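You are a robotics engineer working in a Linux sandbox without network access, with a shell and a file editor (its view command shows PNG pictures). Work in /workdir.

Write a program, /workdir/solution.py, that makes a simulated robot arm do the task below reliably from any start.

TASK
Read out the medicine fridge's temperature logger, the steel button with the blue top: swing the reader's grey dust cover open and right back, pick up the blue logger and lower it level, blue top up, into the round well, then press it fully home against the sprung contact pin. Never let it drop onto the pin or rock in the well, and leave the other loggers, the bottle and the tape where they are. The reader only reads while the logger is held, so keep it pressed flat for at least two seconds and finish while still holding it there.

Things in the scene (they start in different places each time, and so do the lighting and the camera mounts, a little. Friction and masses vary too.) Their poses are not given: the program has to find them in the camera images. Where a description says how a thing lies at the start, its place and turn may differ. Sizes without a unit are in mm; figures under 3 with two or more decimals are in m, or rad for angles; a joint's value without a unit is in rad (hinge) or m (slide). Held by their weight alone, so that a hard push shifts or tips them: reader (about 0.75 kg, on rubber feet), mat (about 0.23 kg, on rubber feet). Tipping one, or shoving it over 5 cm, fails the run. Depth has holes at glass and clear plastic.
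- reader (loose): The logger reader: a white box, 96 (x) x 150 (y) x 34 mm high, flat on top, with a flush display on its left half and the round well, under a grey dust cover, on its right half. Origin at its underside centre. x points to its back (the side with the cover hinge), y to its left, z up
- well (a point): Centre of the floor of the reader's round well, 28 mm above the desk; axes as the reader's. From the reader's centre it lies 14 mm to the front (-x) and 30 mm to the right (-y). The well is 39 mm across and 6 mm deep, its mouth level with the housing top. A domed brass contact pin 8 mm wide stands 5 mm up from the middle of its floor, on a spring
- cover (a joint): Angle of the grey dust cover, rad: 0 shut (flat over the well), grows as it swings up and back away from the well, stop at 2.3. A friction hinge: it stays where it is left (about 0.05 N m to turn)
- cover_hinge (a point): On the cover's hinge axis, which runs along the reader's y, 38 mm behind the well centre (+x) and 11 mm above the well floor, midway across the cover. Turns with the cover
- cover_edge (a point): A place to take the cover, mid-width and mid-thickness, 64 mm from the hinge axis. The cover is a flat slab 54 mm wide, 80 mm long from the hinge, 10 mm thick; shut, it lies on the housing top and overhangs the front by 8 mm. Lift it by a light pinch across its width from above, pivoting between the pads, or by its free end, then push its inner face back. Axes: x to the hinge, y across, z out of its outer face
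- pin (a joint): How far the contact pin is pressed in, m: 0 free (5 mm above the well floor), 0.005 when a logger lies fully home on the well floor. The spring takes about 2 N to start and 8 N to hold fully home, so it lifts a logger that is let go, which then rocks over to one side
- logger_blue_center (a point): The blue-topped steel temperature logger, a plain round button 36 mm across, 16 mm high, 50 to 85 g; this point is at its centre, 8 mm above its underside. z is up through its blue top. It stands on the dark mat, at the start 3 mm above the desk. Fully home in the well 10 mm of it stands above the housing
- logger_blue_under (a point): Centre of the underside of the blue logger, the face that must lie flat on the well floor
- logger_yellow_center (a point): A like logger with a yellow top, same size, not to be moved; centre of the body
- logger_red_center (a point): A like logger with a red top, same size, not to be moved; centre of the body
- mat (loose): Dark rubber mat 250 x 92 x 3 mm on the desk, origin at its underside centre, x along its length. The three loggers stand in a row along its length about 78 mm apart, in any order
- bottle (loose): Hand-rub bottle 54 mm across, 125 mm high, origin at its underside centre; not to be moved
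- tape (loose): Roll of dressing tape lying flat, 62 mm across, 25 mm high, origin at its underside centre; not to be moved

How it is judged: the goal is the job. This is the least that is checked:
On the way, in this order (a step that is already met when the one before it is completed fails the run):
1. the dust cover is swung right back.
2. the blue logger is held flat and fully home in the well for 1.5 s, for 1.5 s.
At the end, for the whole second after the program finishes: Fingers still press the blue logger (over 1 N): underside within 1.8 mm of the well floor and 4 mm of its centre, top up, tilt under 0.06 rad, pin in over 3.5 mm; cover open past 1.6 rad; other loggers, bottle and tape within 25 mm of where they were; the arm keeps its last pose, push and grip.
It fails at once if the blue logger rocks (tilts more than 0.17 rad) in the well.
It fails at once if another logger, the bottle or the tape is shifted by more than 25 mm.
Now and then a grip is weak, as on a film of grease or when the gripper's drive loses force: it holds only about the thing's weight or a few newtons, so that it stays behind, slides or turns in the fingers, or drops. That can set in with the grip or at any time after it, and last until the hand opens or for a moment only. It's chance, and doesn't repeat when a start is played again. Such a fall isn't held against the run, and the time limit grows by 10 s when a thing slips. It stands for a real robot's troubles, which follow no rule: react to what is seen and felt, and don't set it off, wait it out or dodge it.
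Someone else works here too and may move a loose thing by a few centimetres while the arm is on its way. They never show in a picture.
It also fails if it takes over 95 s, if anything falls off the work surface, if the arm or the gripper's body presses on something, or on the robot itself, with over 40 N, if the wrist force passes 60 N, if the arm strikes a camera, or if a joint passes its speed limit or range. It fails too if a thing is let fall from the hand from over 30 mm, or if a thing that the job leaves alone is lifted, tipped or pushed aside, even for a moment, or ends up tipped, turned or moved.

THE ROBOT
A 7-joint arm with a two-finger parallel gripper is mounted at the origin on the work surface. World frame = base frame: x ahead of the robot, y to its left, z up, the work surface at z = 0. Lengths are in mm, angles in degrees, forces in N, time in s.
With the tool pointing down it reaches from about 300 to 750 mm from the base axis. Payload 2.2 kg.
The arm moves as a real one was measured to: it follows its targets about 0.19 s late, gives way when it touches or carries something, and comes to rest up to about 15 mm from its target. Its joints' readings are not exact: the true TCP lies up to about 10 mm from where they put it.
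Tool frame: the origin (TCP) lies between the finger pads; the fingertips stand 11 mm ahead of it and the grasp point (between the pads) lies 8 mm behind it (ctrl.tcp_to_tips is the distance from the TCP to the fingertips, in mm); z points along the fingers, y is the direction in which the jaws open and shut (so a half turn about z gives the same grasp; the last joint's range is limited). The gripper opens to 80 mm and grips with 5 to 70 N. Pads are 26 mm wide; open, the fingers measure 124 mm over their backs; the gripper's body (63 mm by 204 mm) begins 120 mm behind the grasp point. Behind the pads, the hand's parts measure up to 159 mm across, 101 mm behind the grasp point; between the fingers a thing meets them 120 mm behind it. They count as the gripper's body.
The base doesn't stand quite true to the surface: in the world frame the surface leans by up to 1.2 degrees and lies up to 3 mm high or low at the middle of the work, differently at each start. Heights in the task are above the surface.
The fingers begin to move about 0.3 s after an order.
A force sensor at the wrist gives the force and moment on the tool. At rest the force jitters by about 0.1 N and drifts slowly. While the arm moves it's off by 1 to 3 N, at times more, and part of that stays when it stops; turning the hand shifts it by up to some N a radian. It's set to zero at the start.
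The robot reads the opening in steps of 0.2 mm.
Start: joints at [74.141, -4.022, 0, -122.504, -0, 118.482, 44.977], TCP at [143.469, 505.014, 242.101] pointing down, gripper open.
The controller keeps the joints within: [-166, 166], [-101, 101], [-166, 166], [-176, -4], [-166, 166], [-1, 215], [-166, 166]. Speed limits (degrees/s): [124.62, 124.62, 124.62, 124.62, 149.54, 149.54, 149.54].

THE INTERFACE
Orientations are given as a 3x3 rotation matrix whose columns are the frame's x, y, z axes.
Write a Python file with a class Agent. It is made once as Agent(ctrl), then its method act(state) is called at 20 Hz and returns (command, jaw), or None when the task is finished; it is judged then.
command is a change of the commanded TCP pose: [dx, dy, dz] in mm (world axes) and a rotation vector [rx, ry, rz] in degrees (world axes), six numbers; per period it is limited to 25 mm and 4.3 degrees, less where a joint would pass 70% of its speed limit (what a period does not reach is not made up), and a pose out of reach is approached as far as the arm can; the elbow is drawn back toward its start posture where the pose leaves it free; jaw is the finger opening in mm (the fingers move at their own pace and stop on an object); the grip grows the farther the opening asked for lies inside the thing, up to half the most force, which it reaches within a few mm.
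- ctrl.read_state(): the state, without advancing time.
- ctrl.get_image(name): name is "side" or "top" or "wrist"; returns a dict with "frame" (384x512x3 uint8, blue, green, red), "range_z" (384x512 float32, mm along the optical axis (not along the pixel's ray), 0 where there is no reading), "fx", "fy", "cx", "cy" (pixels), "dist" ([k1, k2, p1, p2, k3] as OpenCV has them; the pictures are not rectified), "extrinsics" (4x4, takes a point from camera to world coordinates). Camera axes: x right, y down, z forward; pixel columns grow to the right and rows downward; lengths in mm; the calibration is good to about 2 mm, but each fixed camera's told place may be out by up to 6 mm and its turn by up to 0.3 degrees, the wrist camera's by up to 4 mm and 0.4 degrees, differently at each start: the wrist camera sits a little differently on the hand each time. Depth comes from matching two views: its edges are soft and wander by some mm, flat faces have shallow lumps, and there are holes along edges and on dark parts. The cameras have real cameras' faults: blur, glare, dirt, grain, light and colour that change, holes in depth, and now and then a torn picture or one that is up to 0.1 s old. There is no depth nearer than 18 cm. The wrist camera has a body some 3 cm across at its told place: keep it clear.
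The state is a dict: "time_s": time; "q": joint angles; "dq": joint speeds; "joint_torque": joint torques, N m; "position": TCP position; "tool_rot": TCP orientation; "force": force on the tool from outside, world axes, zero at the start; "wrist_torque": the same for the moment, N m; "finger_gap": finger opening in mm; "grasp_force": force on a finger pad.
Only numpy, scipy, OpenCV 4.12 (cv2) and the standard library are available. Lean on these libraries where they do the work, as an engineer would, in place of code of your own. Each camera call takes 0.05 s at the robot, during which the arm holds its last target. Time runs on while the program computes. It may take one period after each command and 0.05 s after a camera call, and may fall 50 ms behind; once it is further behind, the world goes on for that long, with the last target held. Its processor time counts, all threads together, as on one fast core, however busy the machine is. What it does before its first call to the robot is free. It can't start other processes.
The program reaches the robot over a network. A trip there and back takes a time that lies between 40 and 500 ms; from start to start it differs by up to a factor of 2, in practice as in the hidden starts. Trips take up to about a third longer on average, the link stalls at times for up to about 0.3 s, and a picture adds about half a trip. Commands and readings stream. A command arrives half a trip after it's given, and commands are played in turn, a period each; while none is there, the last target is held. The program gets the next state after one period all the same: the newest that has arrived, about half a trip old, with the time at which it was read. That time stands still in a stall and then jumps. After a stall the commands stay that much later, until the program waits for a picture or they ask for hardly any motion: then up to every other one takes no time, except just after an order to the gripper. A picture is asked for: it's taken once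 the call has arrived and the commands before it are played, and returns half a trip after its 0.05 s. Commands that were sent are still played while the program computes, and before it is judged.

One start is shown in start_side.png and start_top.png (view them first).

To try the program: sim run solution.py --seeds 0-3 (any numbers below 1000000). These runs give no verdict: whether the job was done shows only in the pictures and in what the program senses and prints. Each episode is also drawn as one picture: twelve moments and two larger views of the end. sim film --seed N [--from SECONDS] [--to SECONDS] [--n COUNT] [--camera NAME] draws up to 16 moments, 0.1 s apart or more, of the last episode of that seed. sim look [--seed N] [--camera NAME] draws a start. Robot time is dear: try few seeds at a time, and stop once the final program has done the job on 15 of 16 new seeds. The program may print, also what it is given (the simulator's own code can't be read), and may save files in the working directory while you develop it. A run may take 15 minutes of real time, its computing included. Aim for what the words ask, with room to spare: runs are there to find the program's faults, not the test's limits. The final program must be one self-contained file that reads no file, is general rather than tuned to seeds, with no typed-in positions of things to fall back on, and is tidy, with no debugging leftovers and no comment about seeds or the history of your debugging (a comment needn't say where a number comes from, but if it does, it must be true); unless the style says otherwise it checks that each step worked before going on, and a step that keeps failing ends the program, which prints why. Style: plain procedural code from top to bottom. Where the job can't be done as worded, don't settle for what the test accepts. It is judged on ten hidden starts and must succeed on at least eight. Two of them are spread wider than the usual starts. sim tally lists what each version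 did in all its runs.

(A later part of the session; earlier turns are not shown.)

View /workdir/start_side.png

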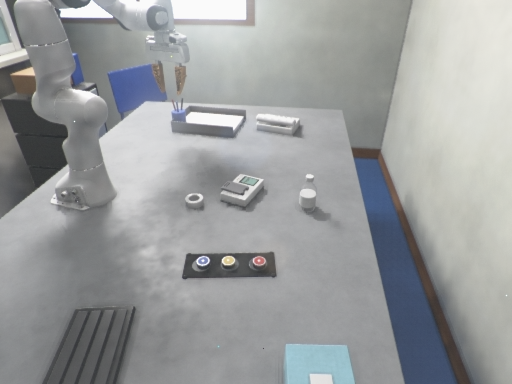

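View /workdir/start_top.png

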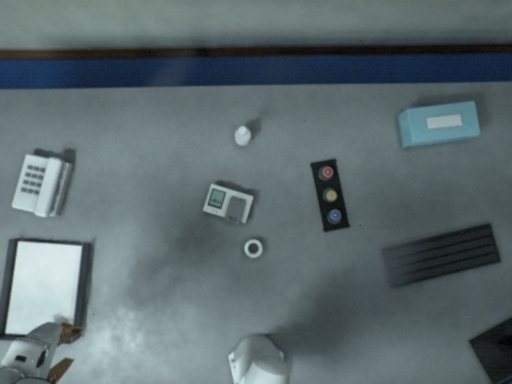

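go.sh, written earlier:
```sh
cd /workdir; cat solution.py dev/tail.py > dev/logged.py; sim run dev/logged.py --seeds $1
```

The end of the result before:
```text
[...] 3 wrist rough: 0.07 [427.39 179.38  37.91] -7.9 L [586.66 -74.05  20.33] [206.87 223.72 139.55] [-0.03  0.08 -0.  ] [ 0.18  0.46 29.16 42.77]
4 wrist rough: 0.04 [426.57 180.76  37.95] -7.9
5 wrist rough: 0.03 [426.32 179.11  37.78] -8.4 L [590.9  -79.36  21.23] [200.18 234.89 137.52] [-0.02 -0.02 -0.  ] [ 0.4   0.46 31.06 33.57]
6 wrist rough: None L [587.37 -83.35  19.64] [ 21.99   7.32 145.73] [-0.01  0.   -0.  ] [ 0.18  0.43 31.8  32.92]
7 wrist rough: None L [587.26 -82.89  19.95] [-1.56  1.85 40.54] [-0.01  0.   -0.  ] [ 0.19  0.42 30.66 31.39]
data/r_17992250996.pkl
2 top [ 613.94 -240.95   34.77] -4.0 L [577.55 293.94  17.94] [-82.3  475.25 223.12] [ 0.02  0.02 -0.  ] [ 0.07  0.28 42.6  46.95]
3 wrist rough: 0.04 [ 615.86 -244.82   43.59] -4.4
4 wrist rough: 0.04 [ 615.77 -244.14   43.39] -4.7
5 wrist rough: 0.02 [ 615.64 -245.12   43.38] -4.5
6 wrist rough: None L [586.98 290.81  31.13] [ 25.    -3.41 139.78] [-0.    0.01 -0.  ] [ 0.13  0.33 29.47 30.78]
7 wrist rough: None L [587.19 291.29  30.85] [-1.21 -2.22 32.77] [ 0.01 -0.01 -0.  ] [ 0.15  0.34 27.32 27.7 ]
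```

```bash
cd /workdir; PYTHONPATH=dev python3 - <<'EOF'
from ed import *
rep("COVER_PINCH_RADIUS = 64.0","COVER_PINCH_RADIUS = 70.0\nCOVER_PINCH_FORCE = 2.2  # more makes the pads drag so hard that the reader can slide")
cut("def swing_cover","def open_cover",'''def pinch_cover(arm):
    """Close on the cover's sides, trimming the opening until the pads press only lightly."""
    yield from set_jaw(arm, COVER_WIDTH - COVER_PINCH_FORCE / FINGER_STIFFNESS)
    for _ in range(3):
        excess = arm.state["grasp_force"] - COVER_PINCH_FORCE
        print("  pinch", arm.state["grasp_force"], arm.jaw)  # DEV
        if abs(excess) < 0.8:
            return
        yield from set_jaw(arm, arm.jaw + excess / FINGER_STIFFNESS)


def swing_cover(arm, reader, angle, unloaded):
    """Carry the pinched cover along its arc until the stop is felt, giving way across the arc."""
    axes = reader[:3, :3]
    arm.trimming[:3] = 0
    centre = arm.goal - axes @ (COVER_PINCH_RADIUS * cover_direction(angle))
    given = np.zeros(3)
    slow_from = COVER_STOP + 0.06 * (COVER_STOP - angle) + 0.05    # the cover creeps in the pinch
    rate, drags = 0.0, deque(maxlen=20)
    while angle < slow_from + 0.25:
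        rate = min(rate + PERIOD, 0.55, max(0.1, 1.5 * (slow_from - angle)))
        angle += rate * PERIOD
        arm.goal = centre + given + axes @ (COVER_PINCH_RADIUS * cover_direction(angle))
        yield from feel(arm)
        spoke = (arm.state["position"] - centre - given) @ axes
        reached = np.arctan2(spoke[2], -spoke[0])
        along = axes @ cover_direction(reached + np.pi / 2)
        load = force(arm, 3) - unloaded
        drags.append(-load @ along)
        given += 2.5 * PERIOD * (load - along * (load @ along))
        if len(drags) and int(angle * 4) != int((angle - rate * PERIOD) * 4): print("   ", round(angle, 2), round(reached, 2), load @ axes, given @ axes, round(arm.state["grasp_force"], 1))  # DEV
        if reached > COVER_STOP - 0.12 and len(drags) == 20 and drags[-1] > np.median(drags) + 1.0:
            break
        if drags[-1] > 4.5 or np.linalg.norm(given) > 15:
            print("the cover does not follow its arc; letting go")
            break
    print("swing", angle, reached, drags[-1], np.median(drags))  # DEV
    arm.goal = np.array(arm.state["position"])
    yield from set_jaw(arm, COVER_WIDTH + 18)
    arm.trimming[:3] = 1


''')
rep('''        touch = yield from descend(arm, normal, start - (pinch[2] - 12))
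''','''        unloaded = force(arm, 8)
        touch = yield from descend(arm, normal, start - (pinch[2] - 11))
''')
rep("arm.goal + 1.5 * normal","arm.goal + 2 * normal")
rep('''            yield from set_jaw(arm, COVER_WIDTH - 0.8)
            yield from swing_cover(arm, reader, angle)''','''            yield from pinch_cover(arm)
            yield from swing_cover(arm, reader, angle, unloaded)''')
rep("UP = np","FINGER_STIFFNESS = 5.5  # pad force per mm that the opening asked for lies inside the thing\nUP = np")
rep("def find_logger(view):","def find_logger(view, highest=HOUSING_HEIGHT + LOGGER_HEIGHT + 10):")
rep("(view.height < 175)","(view.height < highest)")
rep('''            return SimpleNamespace(top=top, normal=normal / np.linalg.norm(normal))
''','''            if np.hypot(*slope[:2]) < 0.5:
                return SimpleNamespace(top=top, normal=normal / np.linalg.norm(normal))
''')
rep("logger = find_logger(view)\n","logger = find_logger(view, highest=100)\n")
rep('''look(arm, "top", find_logger, "the blue logger")''','''look(arm, "top", lambda v: find_logger(v, highest=30), "the blue logger")''')
rep('''print(f"cover at {angle:.2f} rad")''','''print(f"cover at {angle:.2f} rad")
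        print("  reader", reader[:3, 3], yaw_of(reader))  # DEV''')
rep('''if _ % 8 == 0 and -6 < actual[2] < 1: print("  ", actual, force(arm) - unloaded)''','''if _ % 6 == 0 and -2 < actual[2] < 0.5: print("  ", actual, force(arm) - unloaded)''')
save()
EOF
sh dev/go.sh 7; sh dev/go.sh 2
```

```text
seed 7: ran (50.95 s, 0.24 s of it while the program computed)
  peaks (forces smoothed over 0.04 s; joint_speed as a share of its limit): {'wrist_N': 15.1, 'joint_speed': 0.28}
  printed:
      4.9 cover at 0.12 rad
      4.9   reader [616.76 106.46  42.31] -0.17590149474431419
      6.8   cover 0.11967474644656373 [-0.04  1.42  0.19]
     11.9   pinch 1.6991150379180908 53.6
     12.5     0.26 0.11 [ 0.31 -0.65  0.24] [ 0.34 -0.67 -0.04] 1.7
     12.9     0.5 0.14 [-0.73  0.   -1.13] [ 0.19 -0.99 -0.02] 1.7
     13.4     0.75 0.4 [-0.73 -0.57 -1.23] [-0.24 -1.27  0.09] 1.8
     13.9     1.03 0.67 [-1.36 -0.2  -1.28] [-0.58 -1.72  0.31] 1.9
     14.3     1.27 0.92 [-1.03 -0.01 -0.96] [-0.45 -1.79  0.18] 1.9
     14.8     1.52 1.16 [-1.68 -0.19 -0.03] [-0.55 -1.93  0.4 ] 1.8
     15.2     1.77 1.42 [-1.11 -0.35  0.82] [-0.9  -2.3   1.65] 1.7
     15.7     2.02 1.68 [-1.07 -0.63  0.81] [-0.92 -2.85  2.67] 1.8
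     16.2     2.26 1.97 [-0.95 -0.24  1.12] [-0.65 -3.25  3.65] 1.9
     17.7 swing 2.4921860815392516 2.407807962129484 2.2623711031272733 1.1249794645305486
     21.9 cover at 2.31 rad
     21.9   reader [615.96 106.2   42.05] -0.18622677127097068
     25.2   found [ 0.57 -1.76  4.84]
     27.3   logger [ 407.21 -148.5    20.14] [0.85 1.01 0.34] 0.0
     33.7   grip 8.316768702433851 16.062526973139832 31.16 34.999849051237106
     33.7   carry [-158.25 -289.14  -13.17] False [np.int64(2), np.int64(0)]
     40.4   held [ 1.   -1.34 18.86] -0.3915885076023242 0.013327640641567244 [ 3.04 -1.73  1.49]
     43.4    [ 0.17 -0.11  0.11] [-0.24 -0.05 -0.21]
     43.8    [ 0.2  -0.09 -0.49] [-0.08 -0.12 -0.13]
     44.1    [ 0.18 -0.1  -0.92] [-0.02 -0.04  1.34]
     48.0   held [ 1.06 -1.3  18.65] -0.6040050811681494 0.008650881317219562 [-1.28  0.47 -0.39]
     49.5 logger held home for 3 s: 15 N, 1.2 mm off centre, +0.3 mm from the floor, tilt 0.011 rad
     49.5 /workdir/data/r_17992256439.pkl
seed 7 drawn, picture: /workdir/pics/film_12_7.png
1 run
seed 2: ran (54.48 s, 0.28 s of it while the program computed)
  peaks (forces smoothed over 0.04 s; joint_speed as a share of its limit): {'wrist_N': 14.64, 'joint_speed': 0.27}; upsets: ['reader was moved 19 mm at 3.5 s']
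  printed:
      5.3 cover at 0.04 rad
      5.3   reader [ 555.73 -106.27   37.31] -0.2772088568896276
      7.4   cover 0.0451690710007414 [-0.16  1.4  -0.49]
     12.6   pinch 1.99046480236575 53.6
     13.2     0.27 0.03 [ 0.41  0.47 -0.93] [ 0.17  0.88 -0.  ] 1.5
     13.7     0.51 0.22 [-0.14 -0.37 -1.53] [ 0.47  1.05 -0.03] 1.5
     14.1     0.76 0.47 [-0.37 -0.04 -1.09] [ 0.6   0.85 -0.07] 1.5
     14.6     1.01 0.71 [-1.13 -0.2  -1.07] [0.48 0.74 0.01] 1.5
     15.0     1.26 0.94 [-1.39 -0.43 -0.54] [ 0.59  0.45 -0.08] 1.4
     15.4     1.5 1.19 [-1.6  -0.18  0.71] [0.1  0.35 0.86] 1.3
     15.9     1.75 1.45 [-1.13 -0.01  1.12] [-0.23  0.14  2.26] 1.3
     16.4     2.03 1.75 [-0.74 -0.41  1.2 ] [-0.17 -0.33  3.54] 1.4
     17.0     2.27 2.1 [-0.3  -0.14  1.5 ] [ 0.25 -0.89  4.68] 1.5
     18.6     2.5 2.44 [-0.93  0.1   1.53] [ 2.05 -0.74  6.63] 1.7
     18.8 swing 2.51729051374127 2.4432379056297355 2.3012220998433692 1.1175532368052714
     22.8 cover at 2.31 rad
     22.8   reader [ 555.5  -107.06   37.17] -0.28303069496722866
     26.1   found [-8.11 -6.26  8.36]
     28.2   logger [574.7  154.63  26.16] [-0.24  1.63 -0.83] 0.0
     36.0   grip 8.887752330538873 16.380846134854462 31.008 35.000157952308655
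     36.0   carry [-54.75 256.59  -8.35] False [np.int64(5), np.int64(0)]
     42.6   held [-0.28 -0.14 19.61] 0.10385319572242668 0.01075852598492882 [-1.94 -2.21 -0.87]
     47.2    [ 0.29  0.08 -0.18] [-0.13  0.14 -0.47]
     47.5    [ 0.27  0.02 -1.25] [-0.3  -0.02  1.5 ]
     51.5   held [-0.27 -0.   19.39] -0.1213340954986526 0.019309902370587776 [-0.32  0.15 -0.55]
     53.0 logger held home for 3 s: 15 N, 0.2 mm off centre, +0.2 mm from the floor, tilt 0.018 rad
     53.1 /workdir/data/r_17992256823.pkl
seed 2 drawn, picture: /workdir/pics/film_13_2.png
1 run
```

```bash
cd /workdir; PYTHONPATH=dev python3 - <<'EOF'
from ed import *
rep('''    return view.points[(view.height > HOUSING_HEIGHT + 20) & (view.height < 132)]
''','''    """Points on whatever stands too tall to carry the logger over, without stray depth pixels."""
    tall = (view.height > HOUSING_HEIGHT + 20) & (view.height < HOUSING_HEIGHT + TRAVEL_HEIGHT - 10)
    return view.points[tall & (cv2.medianBlur(np.uint8(tall), 5) > 0)]
''')
rep("if len(drags) and int(angle * 4) != int((angle - rate * PERIOD) * 4):","if 1.2 < angle < 1.9 and int(angle * 4) != int((angle - rate * PERIOD) * 4):")
save()
EOF
sh dev/go.sh 8-13
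```

```text
seed 8: ran (55.28 s, 0.28 s of it while the program computed)
  peaks (forces smoothed over 0.04 s; joint_speed as a share of its limit): {'wrist_N': 14.43, 'joint_speed': 0.35}; upsets: ['reader was moved 16 mm at 4.5 s']
  printed:
      6.3 cover at 0.15 rad
      6.3   reader [ 647.75 -215.07   38.82] 0.20869249463431358
      8.6   cover 0.14890252204630944 [0.17 0.95 0.24]
     13.7   pinch 1.4864016549199732 53.6
     16.0     1.28 1.03 [-1.16 -0.76 -0.94] [-0.48 -2.32 -0.92] 1.9
     16.4     1.52 1.28 [-1.49 -0.04 -0.19] [-0.57 -2.61 -0.69] 1.8
     16.9     1.77 1.52 [-1.18 -0.12  0.49] [-0.67 -2.82 -0.04] 1.8
     18.8 swing 2.4160588518596833 2.3409703739930148 2.143768168553567 1.0614507711755787
     22.9 cover at 2.31 rad
     22.9   reader [ 647.27 -215.01   38.75] 0.19194170128324917
     26.9   found [ 0.05 -3.35  5.39]
     29.2   logger [549.21 230.07  23.73] [-0.61  1.75  0.06] 0.0
     36.1   grip 8.100617250859958 16.16738687714937 31.16 34.99957635998726
     36.1   carry [-11.3  455.79  -3.62] False [np.int64(0), np.int64(0)]
     44.2   held [ 0.19 -2.16 18.72] -0.2135642530528732 0.0058123823912892055 [-1.49 -1.06 -0.58]
     47.8    [ 0.19 -0.01 -0.  ] [ 0.21 -0.18  0.05]
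     48.1    [ 0.21 -0.04 -1.01] [ 0.   -0.01  1.68]
     52.3   held [ 0.17 -2.08 18.51] -0.42348101594877763 0.0052999440035172264 [-0.58  0.39 -0.59]
     53.8 logger held home for 3 s: 15 N, 0.4 mm off centre, +0.3 mm from the floor, tilt 0.001 rad
     53.9 /workdir/data/r_17992257372.pkl
seed 9: ran (52.48 s, 0.33 s of it while the program computed)
  peaks (forces smoothed over 0.04 s; joint_speed as a share of its limit): {'wrist_N': 14.11, 'joint_speed': 0.34}; upsets: ['reader was moved 22 mm at 3.3 s']
  printed:
      5.2 cover at 0.09 rad
      5.2   reader [652.83  89.31  37.79] 0.207869533910188
      7.8   cover 0.08836325375949798 [-1.22  1.4  -0.05]
     12.6   pinch 2.0821753880045435 53.6
     14.9     1.27 1.0 [-1.13 -0.26 -0.02] [-0.05  0.07 -0.18] 1.8
     15.4     1.52 1.26 [-1.74 -0.35 -0.09] [-0.35 -0.11  0.47] 1.7
     15.8     1.77 1.51 [-1.33 -0.39  1.16] [-0.53 -0.43  1.6 ] 1.7
     18.1 swing 2.463040902329699 2.4000763186129137 2.2725224653224783 1.1508651994707917
     22.2 cover at 2.31 rad
     22.2   reader [651.99  88.92  37.44] 0.2022155990648609
     25.5   found [-7.18 -9.76  8.21]
     27.4   logger [ 485.49 -296.34   27.32] [-0.04  1.56  0.15] 0.0
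     34.4   grip 8.329125001843725 16.68958517963273 31.008 34.999835193157196
     34.4   carry [-240.45 -343.75  -13.41] False [np.int64(0), np.int64(0)]
     42.0   held [-0.32  1.67 18.67] 0.027229627637024745 0.009425107361536537 [2.25 0.3  1.46]
     45.2    [ 0.11 -0.19  0.23] [ 0.01 -0.16  0.35]
     45.5    [ 0.18 -0.13 -0.97] [-0.03 -0.19  1.71]
     45.8    [ 0.05 -0.1  -1.96] [ 0.15 -0.01  2.81]
     49.5   held [-0.49  1.28 18.45] -0.1849927635343378 0.008729583598735298 [-0.44  0.2  -0.42]
     51.0 logger held home for 3 s: 15 N, 0.2 mm off centre, +0.3 mm from the floor, tilt 0.009 rad
     51.1 /workdir/data/r_17992257351.pkl
seed 10: ran (67.7 s, 0.13 s of it while the program computed)
  peaks (forces smoothed over 0.04 s; joint_speed as a share of its limit): {'wrist_N': 14.64, 'joint_speed': 0.31}
  printed:
      6.2 cover at 0.03 rad
      6.2   reader [ 505.87 -215.57   38.07] -0.23266497903449881
      8.5   cover 0.033934927671905875 [-0.2   1.25 -0.24]
     13.5   pinch 1.8307107125292532 53.6
     16.1     1.27 0.96 [-0.82 -0.95 -0.2 ] [ 0.97 -6.04 -0.2 ] 1.3
     16.5     1.52 1.21 [-1.42 -0.09  0.62] [ 0.66 -6.59  0.46] 1.3
     16.9     1.77 1.47 [-1.01 -0.2   0.73] [ 0.35 -6.63  1.85] 1.3
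     19.7 swing 2.520821849629864 2.433029746298905 2.340136336634729 0.85058875824369
     23.9 cover at 2.31 rad
     23.9   reader [ 504.9  -215.72   37.99] -0.2455813217998283
     26.9   found [3.47 0.21 1.79]
     29.3   logger [484.38  65.6   24.99] [ 0.22 -0.07 -0.39] 0.0
     36.4   grip 8.18059557896069 14.608516528118034 31.16 34.99997869133949
     36.4   carry [-88.21 267.88  -8.16] False [np.int64(0), np.int64(0)]
     38.1 taking the logger afresh: it is no longer between the fingers
     41.3   found [-11.23 -79.66 -51.84]
     44.4   logger [473.08 -24.79  20.95] [-0.99 -1.14 -0.55] 0.0
     50.7   grip 8.315961876464842 14.817416711101536 27.512 34.99961122870445
     50.7   carry [-77.16 177.47 -12.54] False [np.int64(0), np.int64(0)]
     56.8   held [-0.55 -3.17 20.72] 0.2237152092176551 0.01209774407016561 [-2.   -1.74  0.04]
     60.0    [0.32 0.72 0.3 ] [ 0.01 -0.26  0.34]
     60.4    [ 0.35  0.75 -1.23] [0.22 0.1  1.04]
     60.6    [ 0.23  0.76 -1.93] [0.28 0.05 2.35]
     64.7   held [-0.37 -3.29 19.96] -0.5369360383318593 0.006258808831076057 [-0.68  0.52 -0.53]
     66.2 logger held home for 3 s: 15 N, 0.8 mm off centre, +0.4 mm from the floor, tilt 0.010 rad
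     66.3 /workdir/data/r_17992257464.pkl
seed 11: ran (53.35 s, 0.3 s of it while the program computed)
  peaks (forces smoothed over 0.04 s; joint_speed as a share of its limit): {'wrist_N': 14.84, 'joint_speed': 0.34}
  printed:
      5.8 cover at 0.11 rad
      5.8   reader [ 392.83 -241.82   32.93] -0.3198865582182109
      8.1   cover 0.11360365785478221 [0.55 1.72 0.19]
     12.5   pinch 2.3014842425106963 53.6
     14.9     1.27 0.93 [-1.53  0.29 -0.14] [-1.   -0.23  1.07] 1.8
     15.5     1.52 1.24 [-1.79  0.09  0.89] [-1.53 -0.22  2.18] 1.8
     15.9     1.76 1.47 [-1.28  0.46  1.06] [-1.91  0.15  3.87] 1.8
     18.7 swing 2.5113923948583072 2.4514445988655216 2.582386533905392 1.0576993332575049
     22.8 cover at 2.31 rad
     22.8   reader [ 392.14 -241.9    33.  ] -0.32735825327869067
     26.4   found [ 6.38 -4.14  3.19]
     28.3   logger [573.81 106.    18.9 ] [0.25 1.54 0.11] 0.0
     35.1   grip 8.821242853351816 14.015527764216355 31.008 35.000196397304535
     35.1   carry [ 59.91 388.01  -2.5 ] False [np.int64(0), np.int64(0)]
     42.6   held [-0.94  0.8  21.63] -0.17340141342793913 0.009536058924241688 [-2.08 -1.35 -0.67]
     46.4    [-0.11  0.06 -0.36] [-0.17 -0.26 -0.12]
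     46.6    [ 0.11 -0.01 -0.97] [0.   0.05 1.54]
     50.4   held [-0.84  0.74 21.37] -0.43547948902322986 0.0052606597280429185 [-0.45  0.44 -0.35]
     51.9 logger held home for 3 s: 16 N, 0.3 mm off centre, +0.4 mm from the floor, tilt 0.001 rad
     51.9 /workdir/data/r_17992257354.pkl
seed 12: ran (76.63 s, 0.17 s of it while the program computed)
  peaks (forces smoothed over 0.04 s; joint_speed as a share of its limit): {'wrist_N': 14.5, 'joint_speed': 0.25}
  printed:
      4.4 cover at 0.19 rad
      4.4   reader [454.72 177.4   37.46] -0.21420433380457674
      7.2   cover 0.19410341217398872 [-0.52  0.95  0.57]
     11.8   pinch 1.7933668568730354 53.6
     14.0     1.27 0.96 [-0.67  0.27 -0.9 ] [-0.58  0.28  0.12] 1.8
     14.5     1.51 1.2 [-1.2  -0.16  0.25] [-0.71  0.16  0.41] 1.7
     14.9     1.76 1.46 [-1.54 -0.89  0.88] [-0.96 -0.35  1.57] 1.7
     17.3 swing 2.4770715816884312 2.4019629883355123 2.524095950196078 0.8470677057266459
     21.4 cover at 2.31 rad
     21.4   reader [454.03 177.26  37.33] -0.22280980554588753
     25.0   found [  0.35 -12.35   9.52]
     27.5   logger [ 595.59 -254.17   30.65] [0.65 0.68 0.33] 0.0
     35.1   grip 8.848976644034249 17.54985926040453 31.008 35.00004664063454
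     35.1   carry [ 233.17 -389.42  -12.14] False [np.int64(0), np.int64(0)]
     43.8   held [-0.49 -0.47 18.12] -0.18267950467267546 0.007372780001518837 [ 1.79 -1.47  0.29]
     43.8 taking the logger afresh: the grip has gone weak
     52.3   found [ 0.26  0.63 -1.84]
     54.3   logger [447.92 218.3   53.7 ] [-0.38  0.31  0.21] 0.0
     60.8   grip 8.196386765549697 17.911950242778587 27.664 34.9999076128006
     60.8   carry [-12.18  37.18  18.4 ] False [np.int64(65), np.int64(1)]
     65.5   held [-0.04 -0.17 17.18] -0.10330958552555214 0.004252821039222603 [-0.84  0.32  0.12]
     69.4    [ 0.39  0.03 -0.33] [-0.11 -0.02  0.18]
     69.7    [ 0.31  0.01 -1.22] [0.08 0.09 1.91]
     73.6   held [ 0.12 -0.23 16.6 ] -0.687514632726882 0.007896450670833955 [-0.34 -0.15 -0.27]
     75.1 logger held home for 3 s: 15 N, 0.3 mm off centre, +0.3 mm from the floor, tilt 0.009 rad
     75.2 /workdir/data/r_17992257919.pkl
seed 13: ran (51.81 s, 0.38 s of it while the program computed)
  peaks (forces smoothed over 0.04 s; joint_speed as a share of its limit): {'wrist_N': 14.14, 'joint_speed': 0.22}; upsets: ['reader was moved 32 mm at 2.2 s']
  printed:
      4.3 cover at 0.05 rad
      4.3   reader [421.38 190.53  42.87] -0.15413672566268977
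      6.2   cover 0.05205849096369955 [-2.14  2.17 -0.12]
     11.0   pinch 1.7666026147344382 53.6
     13.5     1.26 0.9 [-0.58 -0.38 -1.47] [0.64 2.69 0.27] 1.6
     14.1     1.51 1.17 [-1.53 -0.52  0.89] [0.23 2.21 1.12] 1.5
     14.5     1.76 1.37 [-1.04 -0.19  0.33] [-0.11  1.6   2.13] 1.5
     17.3 swing 2.5231911826709634 2.44770965913777 2.3475426168038878 0.8155437734533174
     21.8 cover at 2.31 rad
     21.8   reader [419.84 190.07  42.64] -0.15811831367674967
     24.9   found [ -1.84 -11.43   2.95]
     27.4   logger [486.46 -84.31  25.93] [-0.38  1.49 -0.21] 0.0
     34.5   grip 8.185054460242668 17.986499390657873 31.16 35.00003278255463
     34.5   carry [ 108.97 -260.45  -15.61] False [np.int64(0), np.int64(0)]
     41.6   held [ 0.42  1.77 17.25] 0.04649175888236612 0.003483670313081313 [ 1.66 -0.26  0.82]
     45.0    [ 0.11  0.06 -0.36] [0.16 0.08 0.07]
     45.3    [ 0.08  0.04 -1.18] [-0.06  0.07  2.06]
     48.8   held [ 0.43  1.7  17.04] -0.1598741607416463 0.0165671761767892 [-0.43  0.24 -0.32]
     50.3 logger held home for 3 s: 15 N, 0.2 mm off centre, +0.3 mm from the floor, tilt 0.012 rad
     50.4 /workdir/data/r_17992257733.pkl
seed 8 drawn, picture: /workdir/pics/film_19_8.png
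seed 9 drawn, picture: /workdir/pics/film_19_9.png
seed 10 drawn, picture: /workdir/pics/film_19_10.png
seed 11 drawn, picture: /workdir/pics/film_19_11.png
seed 12 drawn, picture: /workdir/pics/film_19_12.png
seed 13 drawn, picture: /workdir/pics/film_19_13.png
6 run
```

```bash
cd /workdir; python3 dev/pl.py data/r_17992257919.pkl 30 76; python3 dev/im.py data/r_17992257919.pkl;python3 dev/im.py data/r_17992257464.pkl; python3 dev/zoom.py data/r_17992257919.pkl 9 14 15; sim film --seed 10 --from 36 --to 41 --n 12 --camera wrist
```

View /workdir/m.png

View /workdir/m2.png

View /workdir/pics/film_19_10.png

```text
[(0, 'wrist', 0.2), (1, 'top', 0.4), (2, 'top', 0.8), (3, 'wrist', 4.9), (4, 'wrist', 7.5), (5, 'wrist', 21.7), (6, 'wrist', 25.3), (7, 'wrist', 27.8), (8, 'wrist', 41.1), (9, 'wrist', 44.1), (10, 'wrist', 45.2), (11, 'wrist', 52.7), (12, 'wrist', 54.6), (13, 'wrist', 63.3), (14, 'wrist', 65.8), (15, 'wrist', 73.9)]
[(0, 'wrist', 0.1), (1, 'top', 0.3), (2, 'top', 0.7), (3, 'wrist', 6.7), (4, 'wrist', 8.8), (5, 'wrist', 24.2), (6, 'wrist', 27.2), (7, 'wrist', 29.6), (8, 'wrist', 41.6), (9, 'wrist', 44.7), (10, 'wrist', 54.3), (11, 'wrist', 57.1), (12, 'wrist', 65.0)]
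picture: /workdir/pics/part_1_10.png
```

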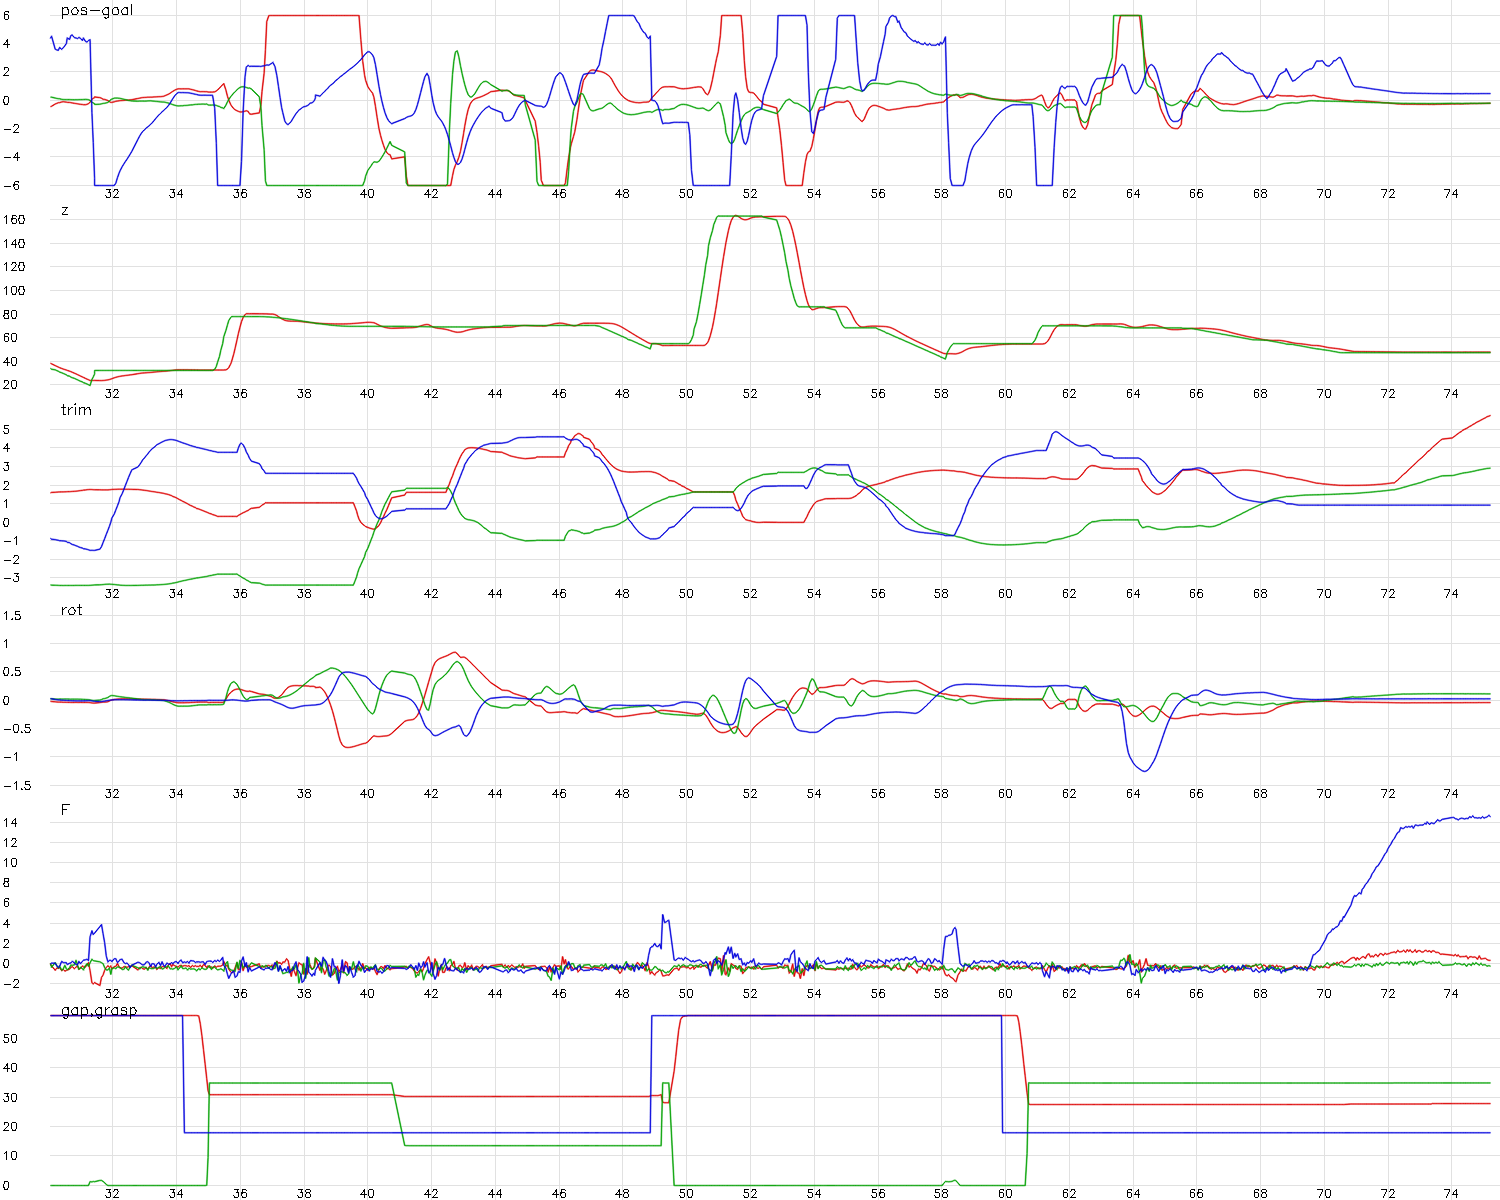

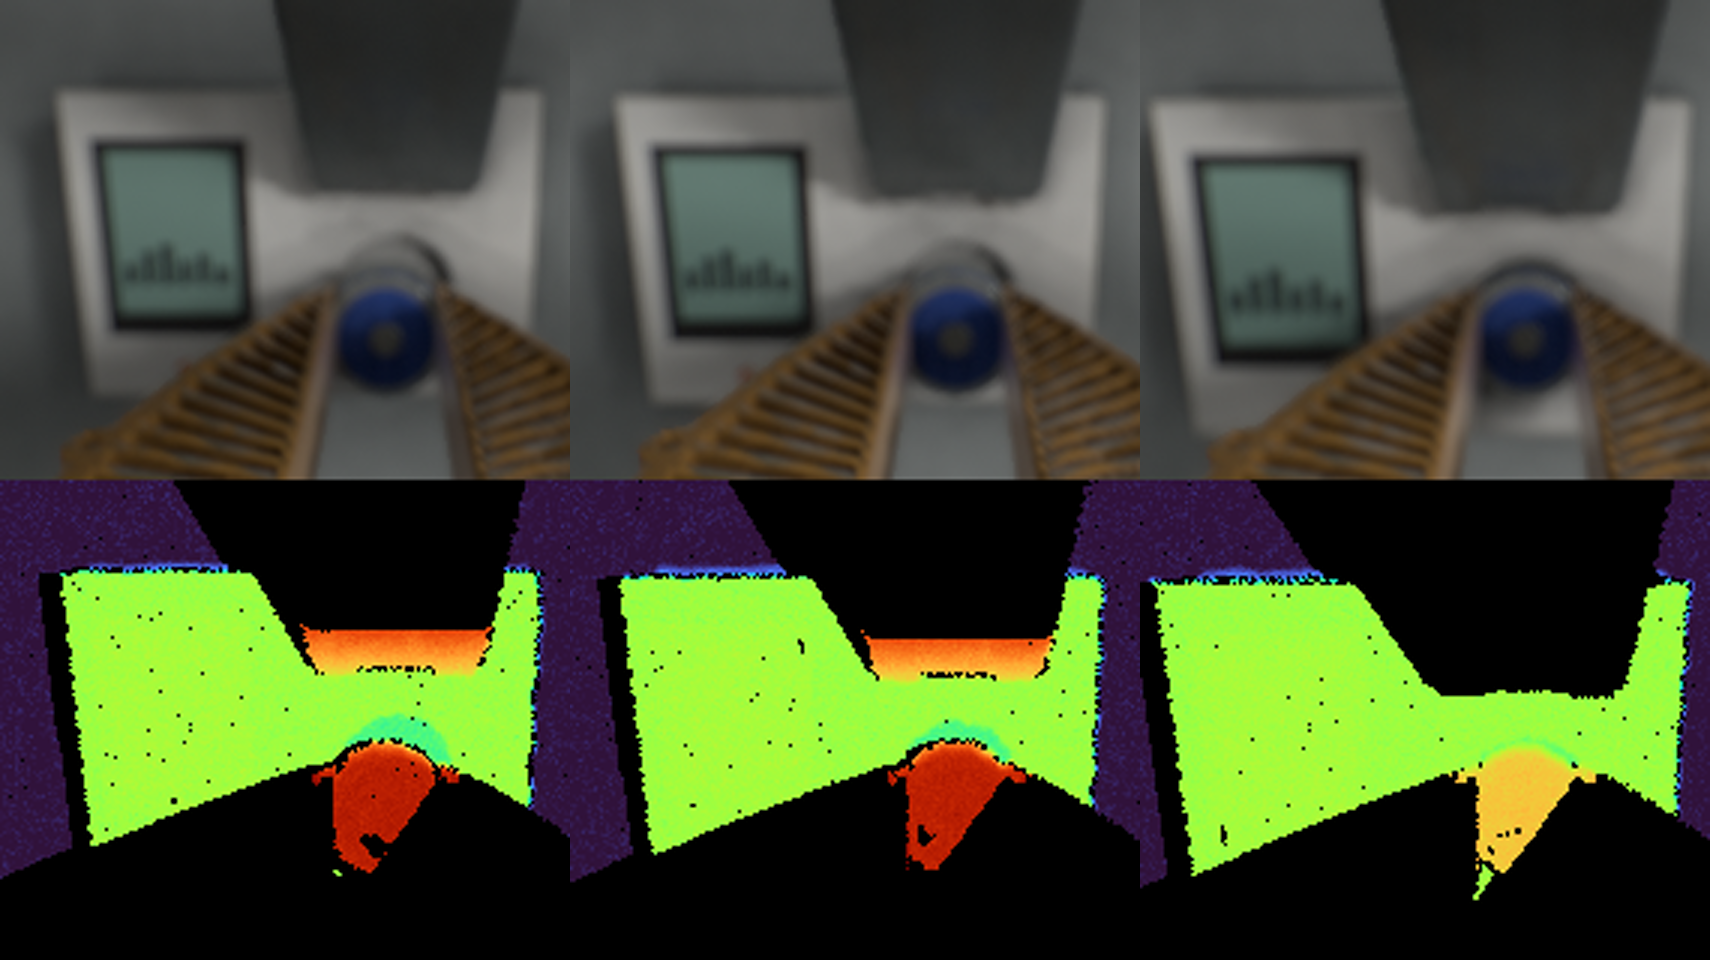

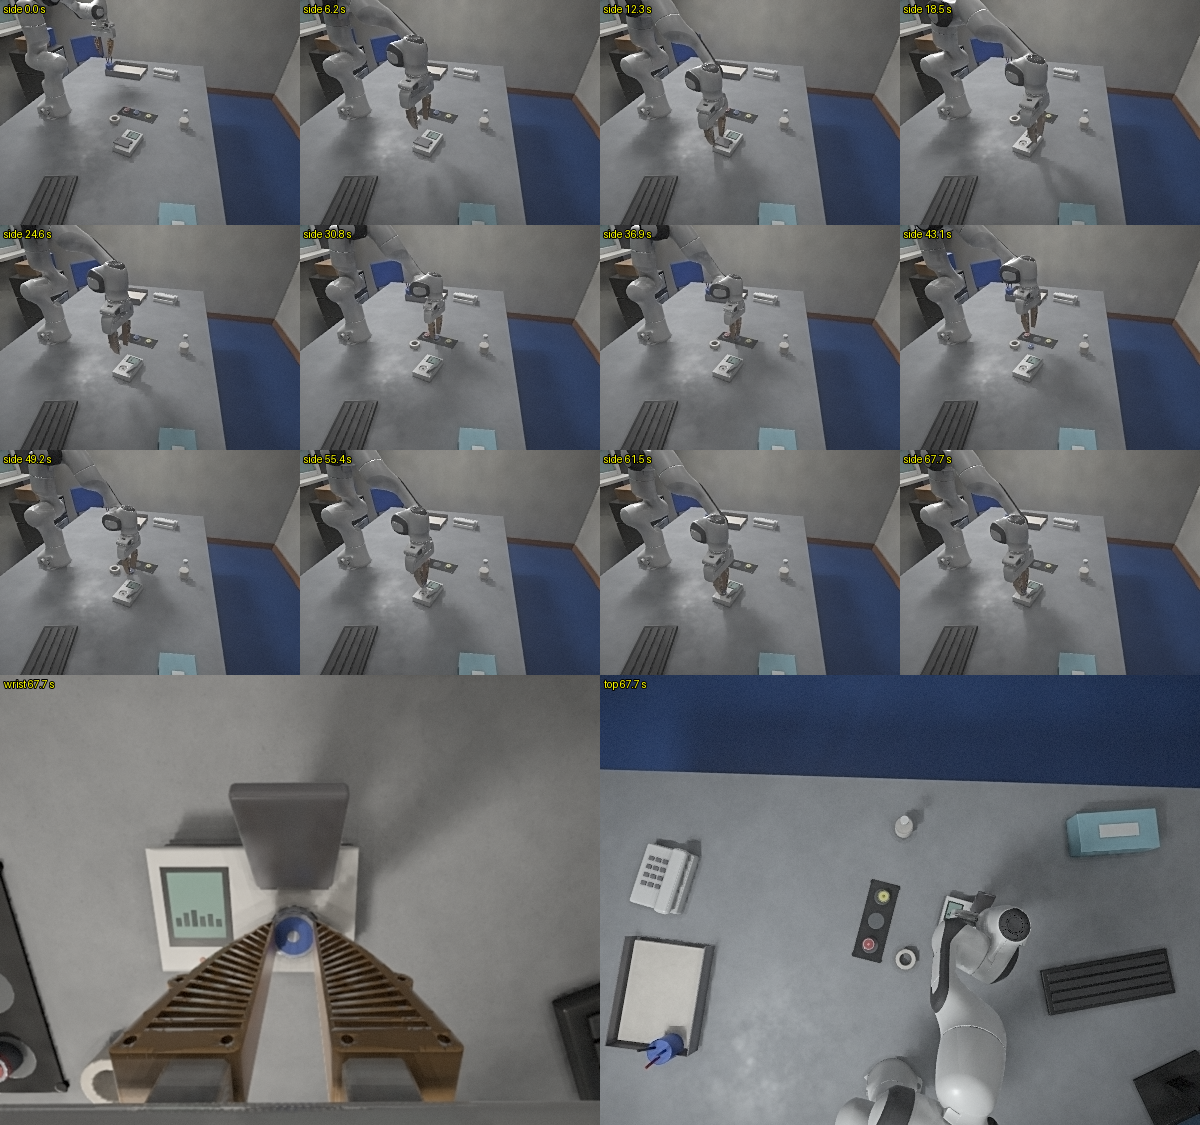

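```bash
cd /workdir; cp solution.py dev/v_pinch_only.py; PYTHONPATH=dev python3 - <<'EOF'
from ed import *
rep("COVER_STOP, COVER_OPEN = 2.3, 2.2\n","""COVER_PUSH_RADIUS = 68.0
COVER_PUSHABLE, COVER_LIFTED, COVER_OPEN, COVER_STOP = 0.9, 1.33, 2.22, 2.3
""")
rep("FINGER_STIFFNESS =","PAD_WIDTH = 26.0\nNEAREST, FARTHEST = 310.0, 735.0\nFINGER_STIFFNESS =")
rep('''

# ---------------------------------------------------------------- seeing''','''

def within_reach(point):
    radius = np.hypot(*point[:2])
    return np.append(point[:2] * np.clip(radius, NEAREST, FARTHEST) / radius, point[2])


# ---------------------------------------------------------------- seeing''')
cut("def swing_cover","# ---------------------------------------------------------------- the logger",'''def lift_cover(arm, reader, angle):
    """Pinch the cover near its free end and raise it far enough to be pushed."""
    arm.jaw = COVER_WIDTH + 22
    pinch = HINGE + COVER_PINCH_RADIUS * cover_direction(angle)
    for _ in range(TRIES):
        before = to_world(reader, pinch)
        yield from move(arm, before + reader[:3, 2] * (28 + arm.tips), tool_down(reader))
        yield from settle(arm, 3, 1.2)
        reader, angle = look_at_cover(arm, reader)
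        pinch = HINGE + COVER_PINCH_RADIUS * cover_direction(angle)
        print("  cover", angle, to_world(reader, pinch) - before)  # DEV
        if np.linalg.norm(to_world(reader, pinch) - before) < 5:
            break

    axes, start = reader[:3, :3], max(pinch[2], 11)
    yield from move(arm, to_world(reader, [*pinch[:2], start + arm.tips]), tool_down(reader))
    yield from settle(arm, 2.5, 1.2)
    unloaded = force(arm, 5)
    touch = yield from descend(arm, axes[:, 2], start - (pinch[2] - 11))
    if touch is not None:
        yield from move(arm, arm.goal + 2 * axes[:, 2])
        if to_local(reader, touch)[2] - arm.tips > 7:
            print("the fingers met something beside the cover")
            return
    yield from pinch_cover(arm)

    # Follow the arc, giving way to forces across it.
    centre, rate = arm.goal - axes @ (COVER_PINCH_RADIUS * cover_direction(angle)), 0.0
    arm.trimming[:3] = 0
    while angle < COVER_LIFTED:
        rate = min(rate + PERIOD, 0.55, 0.15 + 3 * (COVER_LIFTED - angle))
        angle += rate * PERIOD
        arm.goal = centre + axes @ (COVER_PINCH_RADIUS * cover_direction(angle))
        yield from feel(arm)
        spoke = (arm.state["position"] - centre) @ axes
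        along = axes @ cover_direction(np.arctan2(spoke[2], -spoke[0]) + np.pi / 2)
        load = force(arm, 3) - unloaded
        centre += 2.5 * PERIOD * (load - along * (load @ along))
        if -load @ along > 4.0:
            print("the cover resists; letting go")
            break
    print("  lifted", load @ axes)  # DEV
    yield from set_jaw(arm, COVER_WIDTH + 22)
    arm.trimming[:3] = 1


def pushing_pose(arm, reader, angle):
    """TCP position and orientation at which the fingers' far side bears on the cover at this angle."""
    inner_face = HINGE - COVER_THICKNESS / 2 * cover_direction(angle + np.pi / 2)
    if angle < np.pi / 2:   # the free end overhangs and rides on the fingers, above their tips
        below = COVER_LENGTH - COVER_PUSH_RADIUS + 8 * np.cos(angle)
        edge = to_world(reader, inner_face + COVER_LENGTH * cover_direction(angle) - UP * below)
    else:
        edge = to_world(reader, inner_face + COVER_PUSH_RADIUS * cover_direction(angle))
    lean = np.clip((np.hypot(*edge[:2]) - FARTHEST) / 300, 0, 0.3)     # far out, leaning adds reach
    rotation = Rotation.from_rotvec(-lean * reader[:3, 1]).as_matrix() @ tool_down(reader)
    return edge - rotation @ [PAD_WIDTH / 2, 0, arm.tips], rotation


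def push_cover(arm, reader, angle):
    """Push the raised cover's inner face back until its stop is felt."""
    arm.jaw = COVER_WIDTH / 2
    angle -= 0.22
    start, rotation = pushing_pose(arm, reader, angle)
    yield from move(arm, np.append(start[:2], arm.goal[2]), rotation)
    yield from move(arm, start)
    yield from settle(arm, 3, 0.9)
    unloaded, rate, drags = force(arm, 5), 0.0, deque(maxlen=20)
    arm.trimming[:3] = 0
    while angle < COVER_STOP + 0.25:
        rate = min(rate + PERIOD, 0.5, max(0.1, 2 * (COVER_STOP - angle)))
        angle += rate * PERIOD
        arm.goal, arm.rotation = pushing_pose(arm, reader, angle)
        yield from feel(arm)
        load = (force(arm, 3) - unloaded) @ reader[:3, :3]
        drags.append(-load @ cover_direction(angle + np.pi / 2))
        if int(angle * 5) != int((angle - rate * PERIOD) * 5): print("   ", round(angle, 2), load)  # DEV
        if drags[-1] > 3.5 or angle > COVER_STOP - 0.1 and drags[-1] > np.median(drags) + 0.9:
            break
    print("  pushed", angle, drags[-1], np.median(drags))  # DEV
    arm.goal = pushing_pose(arm, reader, angle - 0.15)[0]
    arm.trimming[:3] = 1


def open_cover(arm, reader):
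    """Swing the cover right back; returns the reader's frame as last seen."""
    for _ in range(2 * TRIES):
        vantage = to_world(reader, WELL + [-25, 0, TRAVEL_HEIGHT + arm.tips])
        yield from move(arm, within_reach(vantage), tool_down(reader), 220)
        arm.jaw = COVER_WIDTH + 22
        yield from settle(arm, 8, 1.0)
        reader, angle = look_at_cover(arm, reader)
        print(f"cover at {angle:.2f} rad")
        print("  reader", reader[:3, 3], yaw_of(reader))  # DEV
        if angle > COVER_OPEN:
            return reader
        if angle < COVER_PUSHABLE:
            yield from lift_cover(arm, reader, angle)
        else:
            yield from push_cover(arm, reader, angle)
    raise StepFailed("the cover does not go right back")


''')
# holding, weak grip, reach
rep('''> LOGGER_WIDTH - 10
''','''> GRIP_OPENING + 7


def check_grip(arm):
    if arm.state["grasp_force"] < FIRM_GRIP:
        raise GripFault("the grip is weak")
''')
rep("FIRM_GRIP = 20.0 ","GRIP_OPENING = 14.0     # far inside the logger, since the fingers flex\nFIRM_GRIP = 20.0 ")
rep("set_jaw(arm, LOGGER_WIDTH - 18)","set_jaw(arm, GRIP_OPENING)")
rep('''    if not holding(arm) or arm.state["grasp_force"] < FIRM_GRIP:
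        raise GripFault("the fingers did not close firmly on it")
''','''    if not holding(arm):
        raise GripFault("the fingers closed without it")
    check_grip(arm)
''')
rep('''        if arm.state["grasp_force"] < FIRM_GRIP:
            raise GripFault("the grip has gone weak")
''','')
rep('''        actual = to_local(reader, arm.state["position"] + arm''','''        check_grip(arm)
        actual = to_local(reader, arm.state["position"] + arm''')
rep('''        load = force(arm, 3) - arm.unloaded
''','''        check_grip(arm)
        load = force(arm, 3) - arm.unloaded
''')
rep("actual[2] > PIN_TOP - 0.3","actual[2] > PIN_TOP - 1")
rep("highest=100","highest=200")
rep("yield from move(arm, np.append(near[:2] - back * reader[:2, 0], z + up), tool_down(reader))","yield from move(arm, within_reach(np.append(near[:2] - back * reader[:2, 0], z + up)), tool_down(reader))")
rep("def carry_to_reader(arm, reader, obstacles):","def carry_to_reader(arm, reader, grip_depth, obstacles):")
rep("carry_to_reader(arm, reader, np.vstack([tall_things(overview), tall_things(view)]))","carry_to_reader(arm, reader, grip_depth, obstacles)")
rep("        try:\n            grip_depth","        obstacles = np.vstack([tall_things(overview), tall_things(view)])\n        try:\n            grip_depth")
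cut("    low = CARRY_HEIGHT + GRIP_HEIGHT","def lower_into_well",'''    start = to_local(reader, arm.goal)
    near_well = np.linalg.norm(start[:2] - WELL[:2]) < 100 and start[0] < 0
    beside = WELL + [-45, np.copysign(115, start[1] - WELL[1]), 0]
    beside = start if near_well else to_local(reader, within_reach(to_world(reader, beside)))
    way = np.linspace(start[:2], beside[:2], 30)
    cover = HINGE[:2] + np.mgrid[0:61:10, -27:28:9].reshape(2, -1).T
    blocked = np.sum(cdist(to_local(reader, obstacles)[:, :2], way).min(axis=1) < 70) > 4
    high = not near_well and (blocked or cdist(cover, way).min() < 60)
    print("  carry", start, high, blocked)  # DEV
    height = (TRAVEL_HEIGHT if high else CARRY_HEIGHT) + GRIP_HEIGHT + arm.tips

    yield from move(arm, to_world(reader, [*start[:2], height]), speed=80)
    if near_well:
        return reader
    yield from settle(arm, 5, 0.5)
    yield from move(arm, to_world(reader, [*beside[:2], height]), tool_down(reader), 140)
    yield from settle(arm, 6, 0.9)
    reader = look_at_held_logger(arm, reader, grip_depth)[0]
    check_grip(arm)
    if high:
        yield from move(arm, to_world(reader, WELL + [-10, 0, height]), tool_down(reader))
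    return reader


''')
cut("    yield from move(arm, to_world(reader, REST_PLACE","    yield from descend(arm, reader[:3, 2], CARRY",'''    above = to_world(reader, REST_PLACE + UP * (CARRY_HEIGHT + GRIP_HEIGHT + arm.tips))
    if arm.goal[2] > above[2] + 20:
        yield from move(arm, np.append(above[:2], arm.goal[2]), speed=120)
    yield from move(arm, above, tool_down(reader), 120)
    yield from settle(arm, 3, 1.0)
''')
rep('''    turns = np.radians(np.arange(-90, 91, 15))
''','''    turns = np.radians(np.arange(-90, 91, 15))
    turns = turns[preferred + turns - np.arctan2(top[1], top[0]) > -1.9]    # range of the last joint
''')
rep("arm.trim = np.clip(arm.trim, -np.repeat([15, 0.04], 3), np.repeat([15, 0.04], 3))","limit = np.repeat([20.0, 0.04], 3)\n        arm.trim = np.clip(arm.trim, -limit, limit)")
save()
EOF
sh dev/go.sh 7-8
```

```text
seed 7: ran (54.68 s, 0.35 s of it while the program computed)
  peaks (forces smoothed over 0.04 s; joint_speed as a share of its limit): {'wrist_N': 14.39, 'joint_speed': 0.24}
  printed:
      4.3 cover at 0.12 rad
      4.3   reader [616.6  107.21  42.21] -0.17739996241157696
      6.4   cover 0.12003296191242036 [0.07 0.64 0.19]
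     10.7   pinch 1.6956738196313381 53.6
     13.6   lifted [-1.12 -0.53 -0.69]
     16.5 cover at 1.21 rad
     16.5   reader [616.57 106.61  42.15] -0.1776991821893753
     18.8     1.0 [0.05 0.02 0.05]
     19.4     1.22 [-0.08 -0.2  -0.24]
     19.8     1.42 [-0.05 -0.01 -0.04]
     20.2     1.62 [-0.61  0.58  0.18]
     20.6     1.82 [-0.7  -0.62  0.24]
     21.0     2.02 [-0.75  0.    0.74]
     21.5     2.2 [-0.66  0.03  0.78]
     23.3     2.4 [-0.53  0.06  0.57]
     23.4   pushed 2.413181751857437 1.623003449876659 0.6853833945346652
     25.4 cover at 2.31 rad
     25.4   reader [616.19 106.51  41.99] -0.1868987573920437
     28.4   found [ 0.44 -1.56  4.9 ]
     31.2   logger [ 407.29 -148.4    20.24] [1.05 0.9  0.38] 0.0
     37.8   grip 8.091438504594455 16.17700038085102 31.16 34.99996617436409
     37.8   carry [-158.16 -289.5   -13.03] False False
     41.0   held [ 0.6  -1.1  18.87] -0.04111169563659178 0.0054139241820044546 [-1.92  2.01 -0.96]
     44.2   held [ 0.6  -1.27 18.91] -0.008023432232346472 0.0069118059456075975 [ 3.08 -1.7   1.47]
     47.7    [ 0.23 -0.1  -0.89] [ 0.21 -0.14  1.16]
     48.1    [ 0.1  -0.11 -1.85] [0.21 0.1  2.69]
     51.7   held [ 0.63 -1.27 18.62] -0.2925004955798878 0.0026877151193292178 [-1.04  0.35 -0.34]
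     53.2 logger held home for 3 s: 15 N, 0.9 mm off centre, +0.4 mm from the floor, tilt 0.006 rad
     53.3 /workdir/data/r_17992260006.pkl
seed 8: ran (58.89 s, 0.46 s of it while the program computed)
  peaks (forces smoothed over 0.04 s; joint_speed as a share of its limit): {'wrist_N': 14.55, 'joint_speed': 0.3}; upsets: ['reader was moved 16 mm at 4.5 s']
  printed:
      5.8 cover at 0.15 rad
      5.8   reader [ 647.56 -214.74   38.67] 0.20844375644591098
      8.3   cover 0.14981859224593716 [0.2  0.57 0.3 ]
     12.7   pinch 1.540405098348856 53.6
     15.3   lifted [-1.3  -0.06 -0.7 ]
     18.2 cover at 1.21 rad
     18.2   reader [ 647.55 -215.34   38.76] 0.2002358724576295
     20.2     1.0 [ 0.02 -0.16 -0.07]
     20.7     1.21 [ 0.09 -0.07 -0.33]
     21.1     1.41 [-0.03 -0.45 -0.09]
     21.5     1.61 [-1.14 -0.25 -0.15]
     21.9     1.81 [-0.92 -0.32  0.6 ]
     22.3     2.01 [-0.64 -0.37  0.34]
     22.9     2.21 [-0.5  -0.05 -0.01]
     24.7     2.4 [-0.57 -0.15 -0.23]
     25.4   pushed 2.474797829593511 1.4378204834625727 0.46211822101959665
     27.4 cover at 2.31 rad
     27.4   reader [ 647.22 -215.37   38.36] 0.19958669245536811
     31.3   found [-0.04 -3.39  5.45]
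     33.4   logger [549.18 229.89  23.77] [-0.54  1.62  0.05] 0.0
     40.5   grip 8.242041509675023 16.186920693446925 31.16 34.99958038330078
     40.5   carry [ -7.75 456.03  -3.22] False False
     45.1   held [-0.15 -2.04 18.96] -0.09808034648370834 0.005017801689568989 [2.43 2.44 1.49]
     48.0   held [ 0.03 -2.07 18.93] -0.12133544867354074 0.00590297053095877 [-1.57 -1.15 -0.64]
     51.5    [0.06 0.1  0.23] [-0.18 -0.02  0.08]
     51.8    [ 0.17 -0.   -0.96] [-0.15  0.1   1.19]
     52.1    [ 0.09  0.04 -1.79] [ 0.04 -0.11  2.46]
     55.9   held [ 0.15 -2.06 18.65] -0.40591222315755315 0.00866696396071498 [-0.61  0.35 -0.53]
     57.4 logger held home for 3 s: 15 N, 0.4 mm off centre, +0.4 mm from the floor, tilt 0.006 rad
     57.5 /workdir/data/r_17992260033.pkl
seed 7 drawn, picture: /workdir/pics/film_21_7.png
seed 8 drawn, picture: /workdir/pics/film_21_8.png
2 run
```

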